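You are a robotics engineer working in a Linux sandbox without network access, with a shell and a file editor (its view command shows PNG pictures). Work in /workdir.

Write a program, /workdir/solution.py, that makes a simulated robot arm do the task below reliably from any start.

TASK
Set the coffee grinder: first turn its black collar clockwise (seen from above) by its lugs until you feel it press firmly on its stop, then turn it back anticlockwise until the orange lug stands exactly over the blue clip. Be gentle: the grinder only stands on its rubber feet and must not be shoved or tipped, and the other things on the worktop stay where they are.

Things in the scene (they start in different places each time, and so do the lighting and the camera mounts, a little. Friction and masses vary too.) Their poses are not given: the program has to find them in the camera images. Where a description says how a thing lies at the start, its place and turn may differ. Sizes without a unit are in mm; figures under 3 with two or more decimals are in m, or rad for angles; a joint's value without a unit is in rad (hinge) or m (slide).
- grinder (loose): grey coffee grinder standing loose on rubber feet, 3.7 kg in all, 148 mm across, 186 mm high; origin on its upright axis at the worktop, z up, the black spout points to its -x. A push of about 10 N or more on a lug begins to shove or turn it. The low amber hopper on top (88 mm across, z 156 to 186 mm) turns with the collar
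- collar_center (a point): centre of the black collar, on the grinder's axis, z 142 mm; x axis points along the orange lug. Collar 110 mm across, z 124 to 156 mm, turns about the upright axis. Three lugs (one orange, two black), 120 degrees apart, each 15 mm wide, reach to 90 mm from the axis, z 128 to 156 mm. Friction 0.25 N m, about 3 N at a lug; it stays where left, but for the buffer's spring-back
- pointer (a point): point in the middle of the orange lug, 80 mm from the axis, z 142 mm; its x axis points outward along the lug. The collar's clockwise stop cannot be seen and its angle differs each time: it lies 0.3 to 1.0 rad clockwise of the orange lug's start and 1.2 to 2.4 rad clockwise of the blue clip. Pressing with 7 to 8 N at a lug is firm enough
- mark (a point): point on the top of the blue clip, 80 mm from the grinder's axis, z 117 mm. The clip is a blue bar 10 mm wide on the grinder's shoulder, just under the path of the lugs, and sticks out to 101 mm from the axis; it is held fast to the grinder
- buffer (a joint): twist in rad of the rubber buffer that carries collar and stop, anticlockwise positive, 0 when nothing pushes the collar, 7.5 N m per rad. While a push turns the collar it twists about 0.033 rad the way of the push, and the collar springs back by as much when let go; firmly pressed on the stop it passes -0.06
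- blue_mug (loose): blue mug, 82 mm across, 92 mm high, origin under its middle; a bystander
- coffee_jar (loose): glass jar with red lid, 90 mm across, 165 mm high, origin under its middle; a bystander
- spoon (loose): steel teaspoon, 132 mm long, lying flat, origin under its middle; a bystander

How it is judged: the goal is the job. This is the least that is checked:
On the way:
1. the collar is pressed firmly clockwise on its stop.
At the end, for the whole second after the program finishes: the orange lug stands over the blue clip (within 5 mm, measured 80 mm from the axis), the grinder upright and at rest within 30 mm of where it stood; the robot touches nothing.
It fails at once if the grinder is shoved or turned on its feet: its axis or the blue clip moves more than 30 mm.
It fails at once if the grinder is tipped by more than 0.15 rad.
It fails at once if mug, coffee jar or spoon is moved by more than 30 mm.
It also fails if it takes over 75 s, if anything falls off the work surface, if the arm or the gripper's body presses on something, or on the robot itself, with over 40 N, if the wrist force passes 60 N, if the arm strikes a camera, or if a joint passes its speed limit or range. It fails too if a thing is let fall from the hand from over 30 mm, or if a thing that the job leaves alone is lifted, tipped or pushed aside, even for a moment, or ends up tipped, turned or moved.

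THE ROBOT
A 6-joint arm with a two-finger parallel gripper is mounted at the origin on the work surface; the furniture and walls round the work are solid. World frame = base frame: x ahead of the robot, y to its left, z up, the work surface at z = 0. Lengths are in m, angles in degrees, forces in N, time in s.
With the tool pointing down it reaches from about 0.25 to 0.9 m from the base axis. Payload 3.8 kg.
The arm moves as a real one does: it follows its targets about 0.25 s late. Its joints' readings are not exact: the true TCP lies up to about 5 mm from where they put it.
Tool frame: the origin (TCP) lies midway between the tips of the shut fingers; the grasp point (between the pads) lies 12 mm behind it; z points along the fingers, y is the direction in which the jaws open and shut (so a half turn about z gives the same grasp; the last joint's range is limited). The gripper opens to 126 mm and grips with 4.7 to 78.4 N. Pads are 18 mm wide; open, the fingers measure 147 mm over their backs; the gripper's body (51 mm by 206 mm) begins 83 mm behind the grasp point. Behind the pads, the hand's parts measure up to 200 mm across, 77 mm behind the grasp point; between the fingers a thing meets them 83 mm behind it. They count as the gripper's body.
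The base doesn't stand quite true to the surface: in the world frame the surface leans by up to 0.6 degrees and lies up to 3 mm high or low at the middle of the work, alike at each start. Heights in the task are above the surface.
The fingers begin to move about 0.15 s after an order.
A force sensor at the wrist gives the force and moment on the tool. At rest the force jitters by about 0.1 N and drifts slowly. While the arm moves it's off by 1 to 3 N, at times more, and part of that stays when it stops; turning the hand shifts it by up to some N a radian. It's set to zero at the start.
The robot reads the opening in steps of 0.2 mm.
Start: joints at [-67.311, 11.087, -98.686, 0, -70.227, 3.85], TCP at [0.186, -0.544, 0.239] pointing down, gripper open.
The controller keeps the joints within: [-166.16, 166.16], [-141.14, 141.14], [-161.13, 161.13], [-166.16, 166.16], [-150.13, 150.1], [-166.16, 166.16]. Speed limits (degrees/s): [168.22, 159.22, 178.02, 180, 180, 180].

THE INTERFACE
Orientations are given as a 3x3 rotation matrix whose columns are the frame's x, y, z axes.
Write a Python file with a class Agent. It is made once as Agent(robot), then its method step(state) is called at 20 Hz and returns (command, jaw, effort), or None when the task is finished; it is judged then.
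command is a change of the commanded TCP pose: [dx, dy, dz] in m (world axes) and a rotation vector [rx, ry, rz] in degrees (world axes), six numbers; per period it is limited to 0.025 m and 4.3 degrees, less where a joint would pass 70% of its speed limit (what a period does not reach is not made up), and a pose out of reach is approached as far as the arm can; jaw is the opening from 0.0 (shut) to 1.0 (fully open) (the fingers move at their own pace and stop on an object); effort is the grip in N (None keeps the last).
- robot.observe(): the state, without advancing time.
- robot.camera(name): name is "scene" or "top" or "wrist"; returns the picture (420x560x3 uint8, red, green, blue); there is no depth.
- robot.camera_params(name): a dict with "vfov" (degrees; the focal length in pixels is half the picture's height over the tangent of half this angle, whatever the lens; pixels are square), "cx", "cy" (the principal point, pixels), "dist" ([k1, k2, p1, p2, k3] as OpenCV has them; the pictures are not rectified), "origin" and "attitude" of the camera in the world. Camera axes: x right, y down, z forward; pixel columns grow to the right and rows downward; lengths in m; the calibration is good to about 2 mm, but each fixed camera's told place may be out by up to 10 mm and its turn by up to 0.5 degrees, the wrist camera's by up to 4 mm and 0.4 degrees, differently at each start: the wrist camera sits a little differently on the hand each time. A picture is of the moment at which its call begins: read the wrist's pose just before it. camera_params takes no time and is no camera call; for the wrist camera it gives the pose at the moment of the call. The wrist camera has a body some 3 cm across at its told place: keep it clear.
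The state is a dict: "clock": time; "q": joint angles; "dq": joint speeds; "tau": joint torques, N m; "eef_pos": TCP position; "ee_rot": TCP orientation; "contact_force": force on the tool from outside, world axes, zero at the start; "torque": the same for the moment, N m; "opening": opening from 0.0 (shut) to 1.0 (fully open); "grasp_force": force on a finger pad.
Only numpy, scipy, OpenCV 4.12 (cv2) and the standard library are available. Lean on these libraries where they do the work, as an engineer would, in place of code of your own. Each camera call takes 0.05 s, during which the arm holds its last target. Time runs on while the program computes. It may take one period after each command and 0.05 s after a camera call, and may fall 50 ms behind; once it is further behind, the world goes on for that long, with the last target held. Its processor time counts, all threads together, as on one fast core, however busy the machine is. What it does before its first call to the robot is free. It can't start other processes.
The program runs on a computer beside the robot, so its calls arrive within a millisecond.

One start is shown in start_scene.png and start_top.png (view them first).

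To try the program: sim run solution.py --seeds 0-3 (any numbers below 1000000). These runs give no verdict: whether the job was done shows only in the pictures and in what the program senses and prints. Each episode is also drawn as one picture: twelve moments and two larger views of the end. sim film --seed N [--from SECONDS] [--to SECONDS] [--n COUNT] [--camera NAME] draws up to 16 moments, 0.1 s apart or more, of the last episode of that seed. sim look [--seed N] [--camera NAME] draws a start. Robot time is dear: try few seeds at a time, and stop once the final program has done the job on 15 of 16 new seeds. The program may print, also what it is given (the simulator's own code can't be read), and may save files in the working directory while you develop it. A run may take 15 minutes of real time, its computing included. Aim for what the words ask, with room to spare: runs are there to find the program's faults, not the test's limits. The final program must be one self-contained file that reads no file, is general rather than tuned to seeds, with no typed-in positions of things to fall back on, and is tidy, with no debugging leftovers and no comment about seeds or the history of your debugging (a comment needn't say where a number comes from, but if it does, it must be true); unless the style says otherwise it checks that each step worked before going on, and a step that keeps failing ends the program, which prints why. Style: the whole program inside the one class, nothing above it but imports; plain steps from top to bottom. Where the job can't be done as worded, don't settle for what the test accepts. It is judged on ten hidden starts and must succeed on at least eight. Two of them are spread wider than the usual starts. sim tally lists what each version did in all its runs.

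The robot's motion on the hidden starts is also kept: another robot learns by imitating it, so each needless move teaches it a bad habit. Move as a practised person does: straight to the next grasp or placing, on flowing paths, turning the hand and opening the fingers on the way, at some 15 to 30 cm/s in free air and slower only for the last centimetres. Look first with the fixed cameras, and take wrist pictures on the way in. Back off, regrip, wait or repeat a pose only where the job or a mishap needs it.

View /workdir/start_scene.png

View /workdir/start_top.png

```bash
cd /workdir; ls -la; sim --help; sim run --help; sim look --help; sim film --help; nproc; python3 -c "import cv2,scipy,numpy;print(cv2.__version__,scipy.__version__,numpy.__version__)"
```

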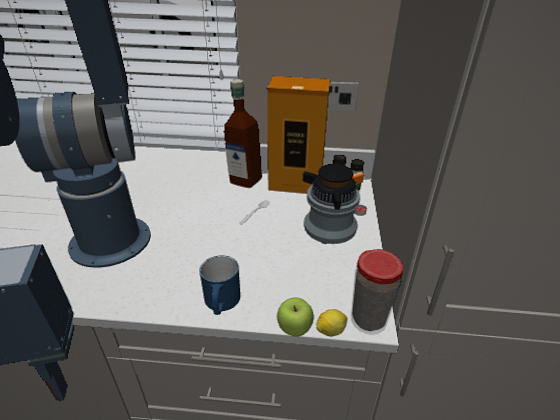

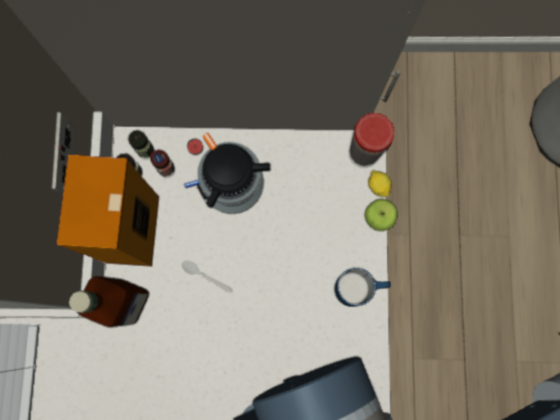

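```text
total 512
drwxr-xr-x  3 agent agent   4096 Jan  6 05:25 .
drwxr-xr-x 23 root  root    4096 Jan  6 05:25 ..
drwxr-xr-x  2 agent agent   4096 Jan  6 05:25 pics
-rw-r--r--  1 agent agent 297509 Jan  1  1970 start_scene.png
-rw-r--r--  1 agent agent 212391 Jan  1  1970 start_top.png
usage: sim [-h] {run,look,film,tally} ...

positional arguments:
  {run,look,film,tally}

options:
  -h, --help            show this help message and exit
usage: sim run [-h] [--seeds SEEDS] [--film] program

positional arguments:
  program

options:
  -h, --help     show this help message and exit
  --seeds SEEDS
  --film
usage: sim look [-h] [--seed SEED] [--camera CAMERA]

options:
  -h, --help       show this help message and exit
  --seed SEED
  --camera CAMERA
usage: sim film [-h] [--seed SEED] [--from START] [--to STOP] [--n N]
                [--camera CAMERA]

options:
  -h, --help       show this help message and exit
  --seed SEED
  --from START
  --to STOP
  --n N
  --camera CAMERA
4
4.12.0 1.16.1 2.3.5
```

```bash
cd /workdir; mkdir -p d; for s in 0 1 2 3; do sim look --seed $s --camera top; done; sim look --seed 0; ls -la pics; sim tally
```

```text
picture: /workdir/pics/look_1.png
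picture: /workdir/pics/look_2.png
picture: /workdir/pics/look_3.png
picture: /workdir/pics/look_4.png
picture: /workdir/pics/look_5.png
total 1116
drwxr-xr-x 2 agent agent   4096 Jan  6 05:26 .
drwxr-xr-x 4 agent agent   4096 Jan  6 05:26 ..
-rw-r--r-- 1 agent agent 207932 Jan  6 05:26 look_1.png
-rw-r--r-- 1 agent agent 211050 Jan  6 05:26 look_2.png
-rw-r--r-- 1 agent agent 214565 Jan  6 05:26 look_3.png
-rw-r--r-- 1 agent agent 210810 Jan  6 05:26 look_4.png
-rw-r--r-- 1 agent agent 279913 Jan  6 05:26 look_5.png
no runs yet
```

```bash
cd /workdir; cat > cap.py <<'E'
import numpy as np, pickle, time, os, glob
class Agent:
    def __init__(s, robot):
        s.r=robot
    def step(s, st):
        d={'st':st}
        for n in ('scene','top','wrist'):
            d[n+'_p']=s.r.camera_params(n); d[n]=s.r.camera(n)
        k=len(glob.glob('/workdir/d/cap*.pkl'))
        pickle.dump(d,open('/workdir/d/cap%d_%d.pkl'%(time.time()*1000,os.getpid()),'wb'))
        print(st)
        for n in ('scene','top','wrist'): print(n,d[n+'_p'])
        return None
E
sim run cap.py --seeds 0-0; ls d pics
```

```text
seed 0: ran (1.45 s)
  peaks (forces smoothed over 0.04 s; joint_speed as a share of its limit): {'wrist_N': 0.03, 'joint_speed': 0.0}
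  printed:
    {'clock': 0.0, 'q': array([-6.73120307e+01,  1.11276160e+01, -9.87660213e+01,  4.61126828e-03,
           -7.02271214e+01,  3.84802261e+00]), 'dq': array([ 0.03526132, -0.03097608, -0.08789124, -0.03212032, -0.09915822,
           -0.00081469]), 'tau': array([ 6.58927486e-02, -5.14301420e+01,  2.33271648e+01, -8.76795248e-01,
           -4.39706998e-02,  2.98816637e-03]), 'eef_pos': array([ 0.18537772, -0.54347934,  0.23742529]), 'ee_rot': array([[ 3.22898995e-01, -9.46433139e-01, -7.43064043e-04],
           [-9.46431083e-01, -3.22899843e-01,  1.97375536e-03],
           [-2.10796275e-03,  6.59352847e-05, -9.99997776e-01]]), 'contact_force': array([0., 0., 0.]), 'torque': array([-4.88220522e-05, -6.86941872e-04,  4.15538282e-04]), 'grasp_force': 0.0, 'opening': 1.0008719086873812}
    scene {'vfov': 56.62410493486511, 'cx': 283.9046226577107, 'cy': 210.34986904785015, 'dist': array([0.02570093, 0.        , 0.        , 0.        , 0.        ]), 'origin': array([ 0.53377881, -0.75416027,  0.64254249]), 'attitude': array([[ 0.99444714,  0.03731269, -0.09840043],
           [ 0.10211019, -0.56835577,  0.81642221],
           [-0.02546354, -0.82193642, -0.56900978]])}
    top {'vfov': 37.140883951430766, 'cx': 273.0095635806801, 'cy': 218.25265453917885, 'dist': array([0.09586816, 0.        , 0.        , 0.        , 0.        ]), 'origin': array([0.27162344, 0.03968543, 1.40937065]), 'attitude': array([[-2.26373208e-04, -9.88295228e-01,  1.52553239e-01],
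           [-9.99976242e-01, -8.27275724e-04, -6.84325346e-03],
           [ 6.88935833e-03, -1.52551164e-01, -9.88271561e-01]])}
    wrist {'vfov': 58.660741776298714, 'cx': 278.08701921797393, 'cy': 205.5997147916163, 'dist': array([-0.02844179,  0.        ,  0.        ,  0.        ,  0.        ]), 'origin': array([ 0.23222069, -0.61338693,  0.41607674]), 'attitude': array([[-9.46566299e-01, -3.10270426e-01, -8.80028618e-02],
           [-3.22508696e-01,  9.11166522e-01,  2.56444360e-01],
           [ 6.18160632e-04,  2.71123277e-01, -9.62544434e-01]])}
1 run
d:
cap1799213202689_926.pkl

pics:
look_1.png
look_2.png
look_3.png
look_4.png
look_5.png
```

```bash
cd /workdir; for s in 4 5 6 7 8 9 10 11; do sim look --seed $s --camera top >/dev/null; done; python3 -c "
import cv2,numpy as np
ims=[cv2.imread('pics/look_%d.png'%i) for i in [1,2,3,4,6,7,8,9,10,11,12,13]]
print(ims[0].shape)
ims=[i[60:380,40:440] for i in ims]
cv2.imwrite('d/m.png',np.vstack([np.hstack(ims[i:i+4]) for i in (0,4,8)]))
import pickle,glob
d=pickle.load(open(glob.glob('d/cap*')[0],'rb'))
cv2.imwrite('d/m2.png',np.hstack([d[n][...,::-1] for n in ('scene','top','wrist')]))
"
```

View /workdir/d/m.png

View /workdir/d/m2.png

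```text
(420, 560, 3)
```

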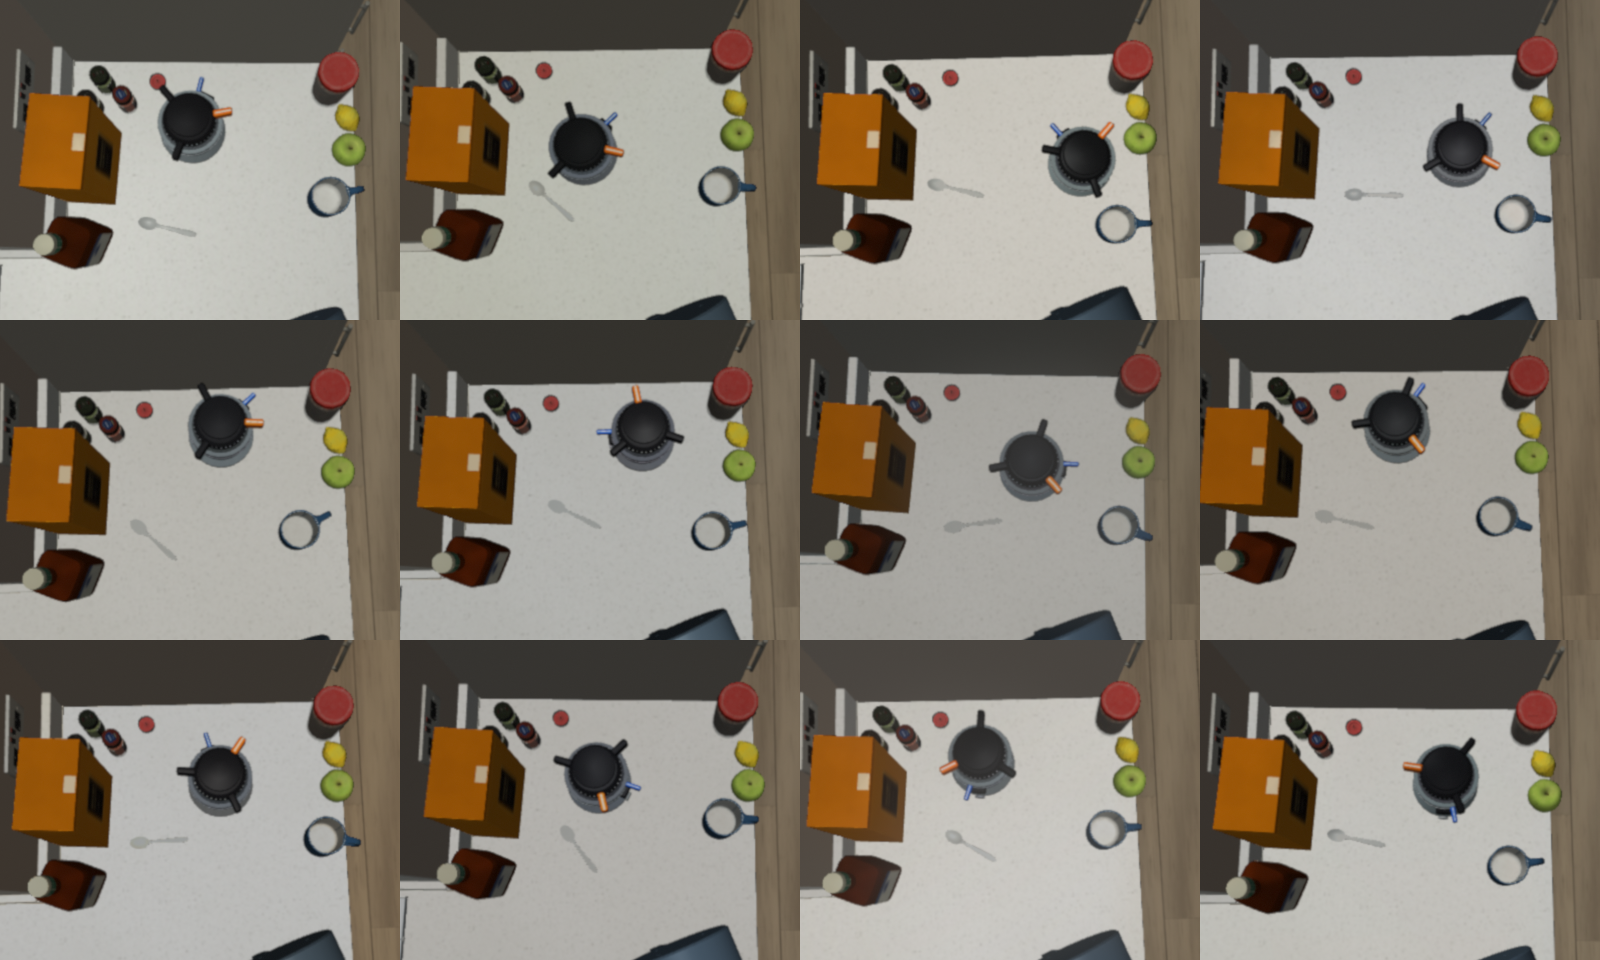

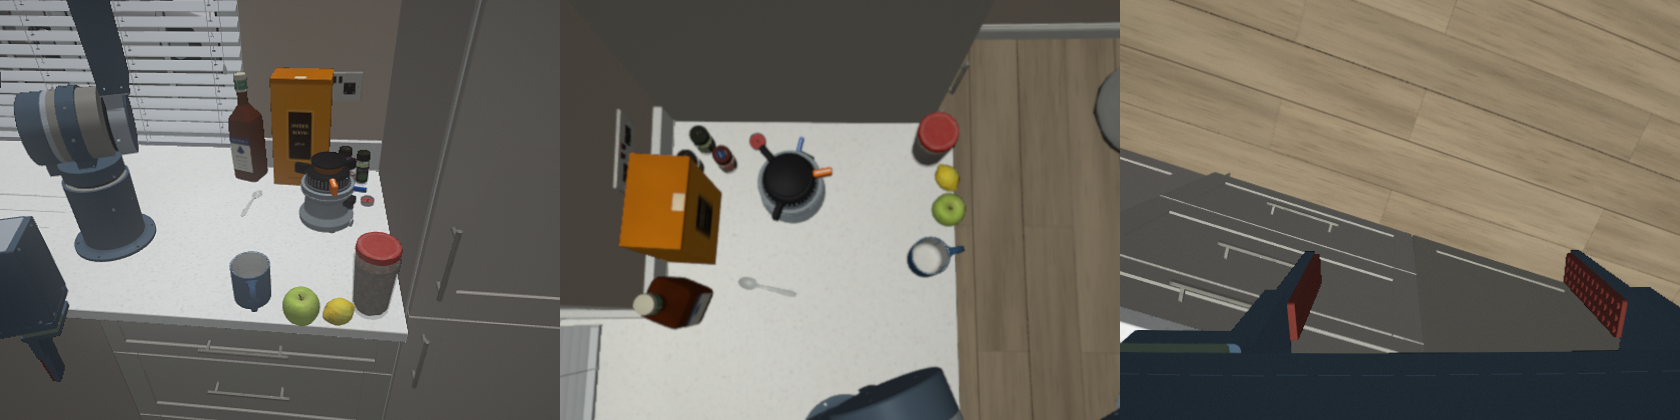

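```bash
cd /workdir; sed -i '/print/d' cap.py; sim run cap.py --seeds 1-11 | tail -3; ls d; mkdir -p looks; for s in $(seq 100 159); do f=$(sim look --seed $s --camera top | awk '{print $2}'); mv $f looks/$s.png; done; ls looks | wc -l
```

```text
seed 11: ran (1.45 s)
  peaks (forces smoothed over 0.04 s; joint_speed as a share of its limit): {'wrist_N': 0.03, 'joint_speed': 0.0}
11 run
cap1799213202689_926.pkl
cap1799213328213_1056.pkl
cap1799213328219_1055.pkl
cap1799213328268_1054.pkl
cap1799213328334_1058.pkl
cap1799213330057_1086.pkl
cap1799213330256_1087.pkl
cap1799213330274_1092.pkl
cap1799213330434_1095.pkl
cap1799213331936_1124.pkl
cap1799213331958_1121.pkl
cap1799213331967_1118.pkl
m.png
m2.png
60
```

```bash
cd /workdir; cat > an.py <<'E'
import cv2,numpy as np,pickle,glob
def proj(p,P):
    P=np.asarray(P,float); c=(P.reshape(-1,3)-p['origin'])@p['attitude']; f=210/np.tan(np.radians(p['vfov']/2))
    x=c[:,:2]/c[:,2:]; x=x*(1+p['dist'][0]*(x**2).sum(1,keepdims=True))
    return (x*f+[p['cx'],p['cy']]).reshape(P.shape[:-1]+(2,))
def ortho(im,p,z,x0,x1,y0,y1,s):
    X,Y=np.meshgrid(np.arange(x1,x0,-s),np.arange(y1,y0,-s),indexing='ij')
    uv=proj(p,np.dstack([X,Y,X*0+z])).astype('f4')
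    return cv2.remap(im,uv[...,0],uv[...,1],cv2.INTER_CUBIC)
if __name__=='__main__':
  o=[];o2=[]
  for f in sorted(glob.glob('d/cap*pkl')):
    d=pickle.load(open(f,'rb'))
    for z,l in((0,o),(0.156,o2)):
        a=ortho(d['top'],d['top_p'],z,0.2,0.8,-0.35,0.45,0.002)[:300,:400,::-1].copy()
        for i in range(0,400,50): a[:,i]=a[:,i]//2+[0,100,0]
        for i in range(0,300,50): a[i]=a[i]//2+[0,100,0]
        l.append(a)
    print(d['top_p']['origin'],d['scene_p']['origin'],d['st']['q'].round(),(d['wrist_p']['origin']-d['st']['eef_pos'])@d['st']['ee_rot'])
  cv2.imwrite('d/m.png',np.vstack([np.hstack(o[i:i+4]) for i in (0,4,8)]))
  cv2.imwrite('d/m2.png',np.vstack([np.hstack(o2[i:i+4]) for i in (0,4,8)]))
  ims=[cv2.imread(f)[90:330,60:420] for f in sorted(glob.glob('looks/*'))]
  cv2.imwrite('d/m3.png',cv2.resize(np.vstack([np.hstack(ims[i:i+6]) for i in range(0,60,6)]),None,fx=.7,fy=.7,interpolation=cv2.INTER_AREA))
E
python3 an.py
```

View /workdir/d/m.png

View /workdir/d/m2.png

View /workdir/d/m3.png

```text
[0.27162344 0.03968543 1.40937065] [ 0.53377881 -0.75416027  0.64254249] [-67.  11. -99.   0. -70.   4.] [ 0.08091168 -0.02174881 -0.17882384]
[0.27099083 0.02099094 1.42921656] [ 0.53867499 -0.73861129  0.65164956] [-67.  11. -99.   0. -70.   4.] [ 0.08091574 -0.02173777 -0.17884923]
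[0.25619846 0.02119815 1.43512376] [ 0.52782621 -0.75121384  0.64714631] [-67.  11. -99.   0. -70.   4.] [ 0.08091548 -0.02173126 -0.17884465]
[0.26646225 0.0304659  1.40175118] [ 0.55168189 -0.73461315  0.641304  ] [-67.  11. -99.   0. -70.   4.] [ 0.08091686 -0.02174485 -0.17884891]
[0.26917349 0.02905649 1.39653998] [ 0.54419283 -0.72828703  0.66624414] [-67.  11. -99.   0. -70.   4.] [ 0.08091513 -0.02173648 -0.17884652]
[0.24377708 0.02806309 1.42908785] [ 0.54069758 -0.72359594  0.64321829] [-67.  11. -99.   0. -70.   4.] [ 0.08091637 -0.02174125 -0.17883401]
[0.24989747 0.01113412 1.42925765] [ 0.55228041 -0.72214171  0.66787973] [-67.  11. -99.   0. -70.   4.] [ 0.08092274 -0.02175834 -0.1788365 ]
[0.26618367 0.03856273 1.39834321] [ 0.51951725 -0.744263    0.63825836] [-67.  11. -99.   0. -70.   4.] [ 0.08091791 -0.02175406 -0.17885161]
[0.24393951 0.0328556  1.42410716] [ 0.52086207 -0.7345891   0.66076438] [-67.  11. -99.   0. -70.   4.] [ 0.08092549 -0.02174648 -0.17885939]
[0.24388557 0.02599054 1.40131399] [ 0.52033044 -0.72926019  0.66026873] [-67.  11. -99.   0. -70.   4.] [ 0.08092322 -0.02173965 -0.17885729]
[0.25802388 0.02160142 1.43296649] [ 0.5205639  -0.72938973  0.64021018] [-67.  11. -99.   0. -70.   4.] [ 0.08091326 -0.02173862 -0.17885984]
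[0.24313632 0.02537503 1.42987729] [ 0.52849257 -0.72014651  0.64046558] [-67.  11. -99.   0. -70.   4.] [ 0.08091277 -0.02172486 -0.17881649]
```

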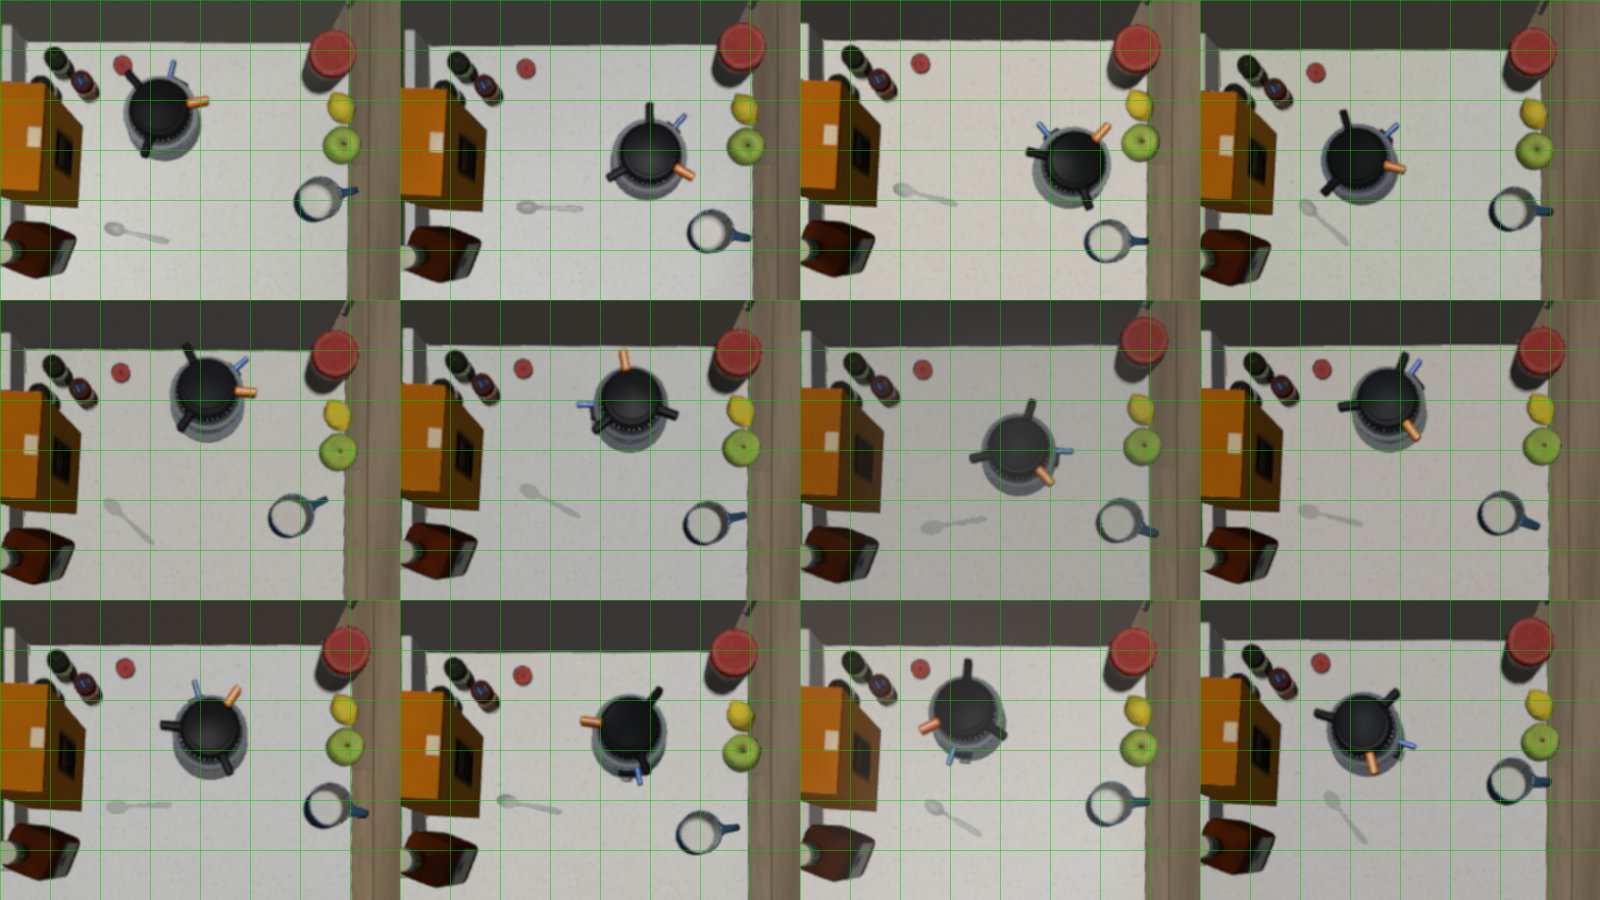

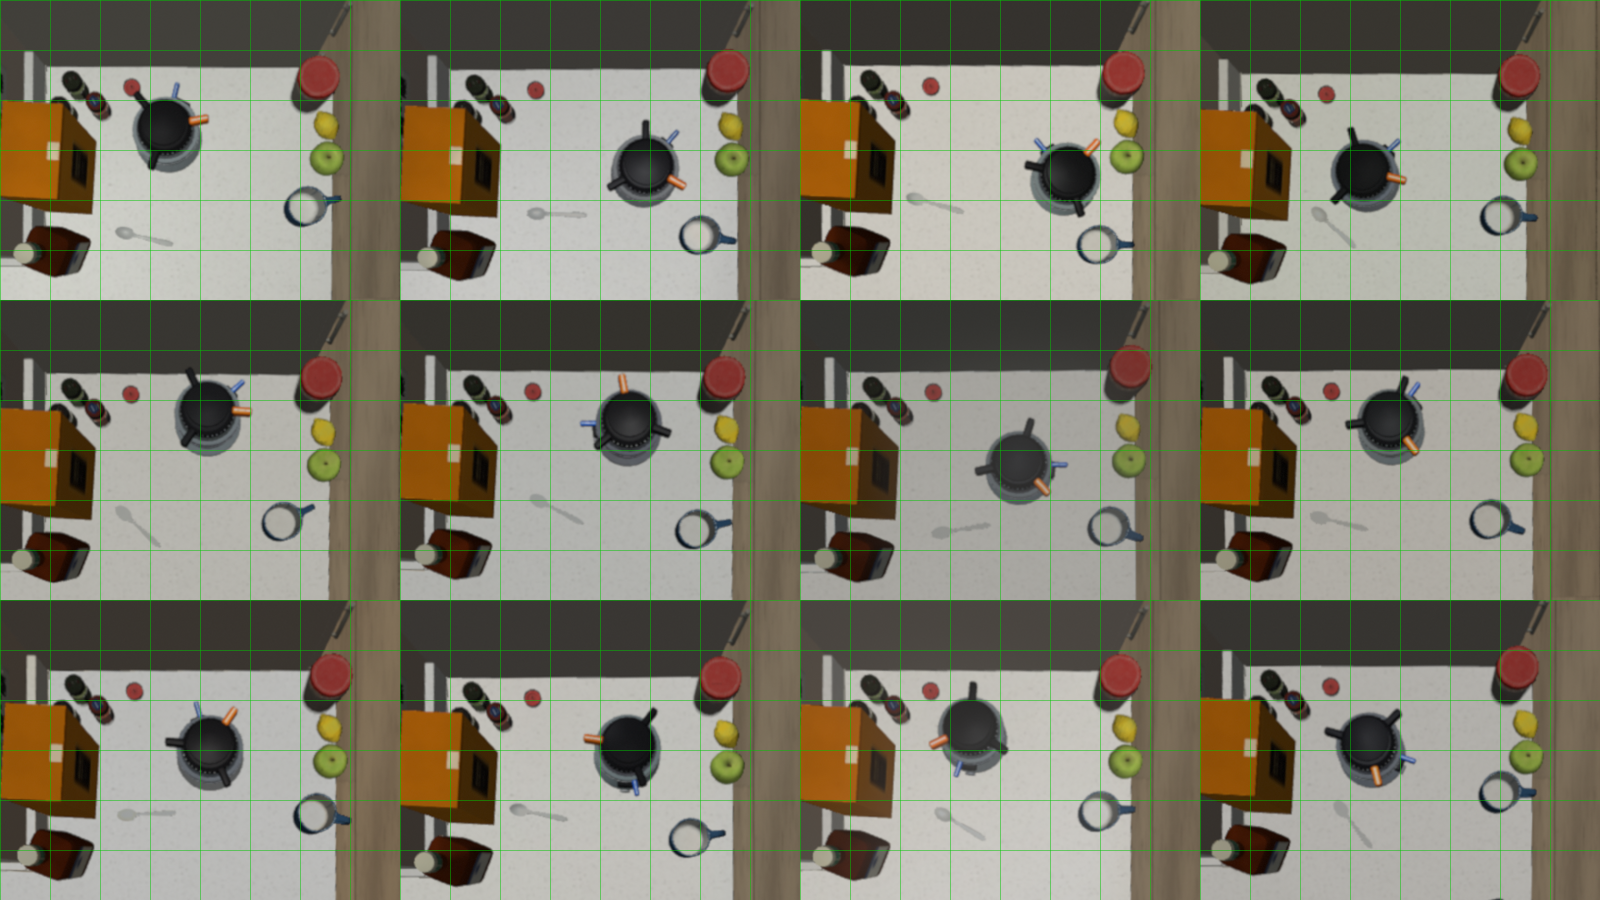

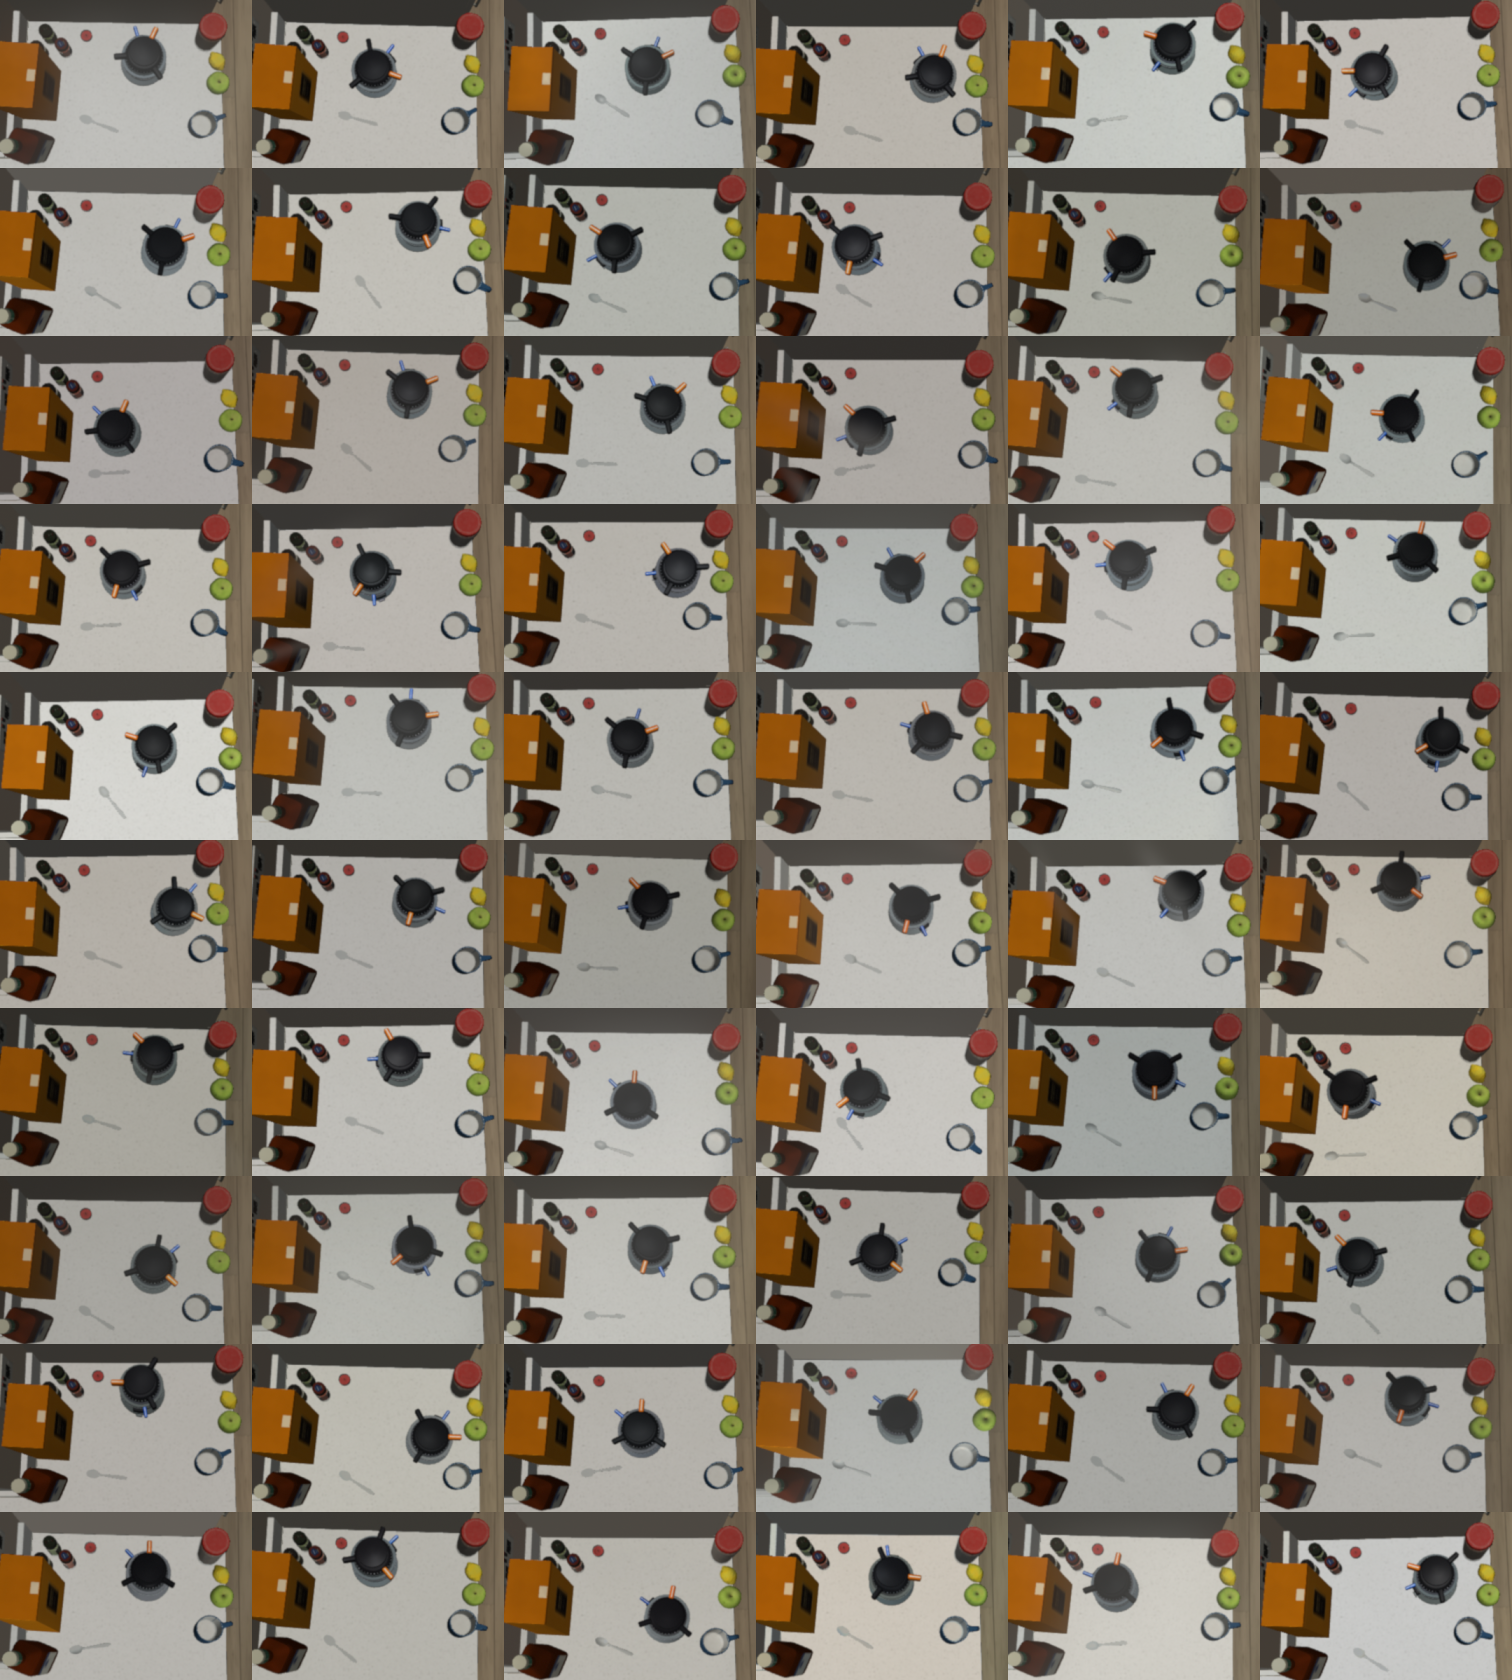

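```bash
cd /workdir; cat > an2.py <<'E'
from an import *
o=[]
fs=sorted(glob.glob('d/cap*pkl'))
for i in (0,5,6,9):
    d=pickle.load(open(fs[i],'rb'))
    c={0:(.55,.12),5:(.56,-.01),6:(.48,.01),9:(.515,-.01)}[i]
    r=[]
    for n in('top','scene'):
        u,v=proj(d[n+'_p'],[c[0],c[1],.13]).astype(int)
        r.append(cv2.resize(d[n][v-55:v+55,u-55:u+55,::-1],None,fx=4,fy=4,interpolation=cv2.INTER_CUBIC))
    o.append(np.vstack(r))
cv2.imwrite('d/m.png',np.hstack(o))
E
python3 an2.py
```

View /workdir/d/m.png

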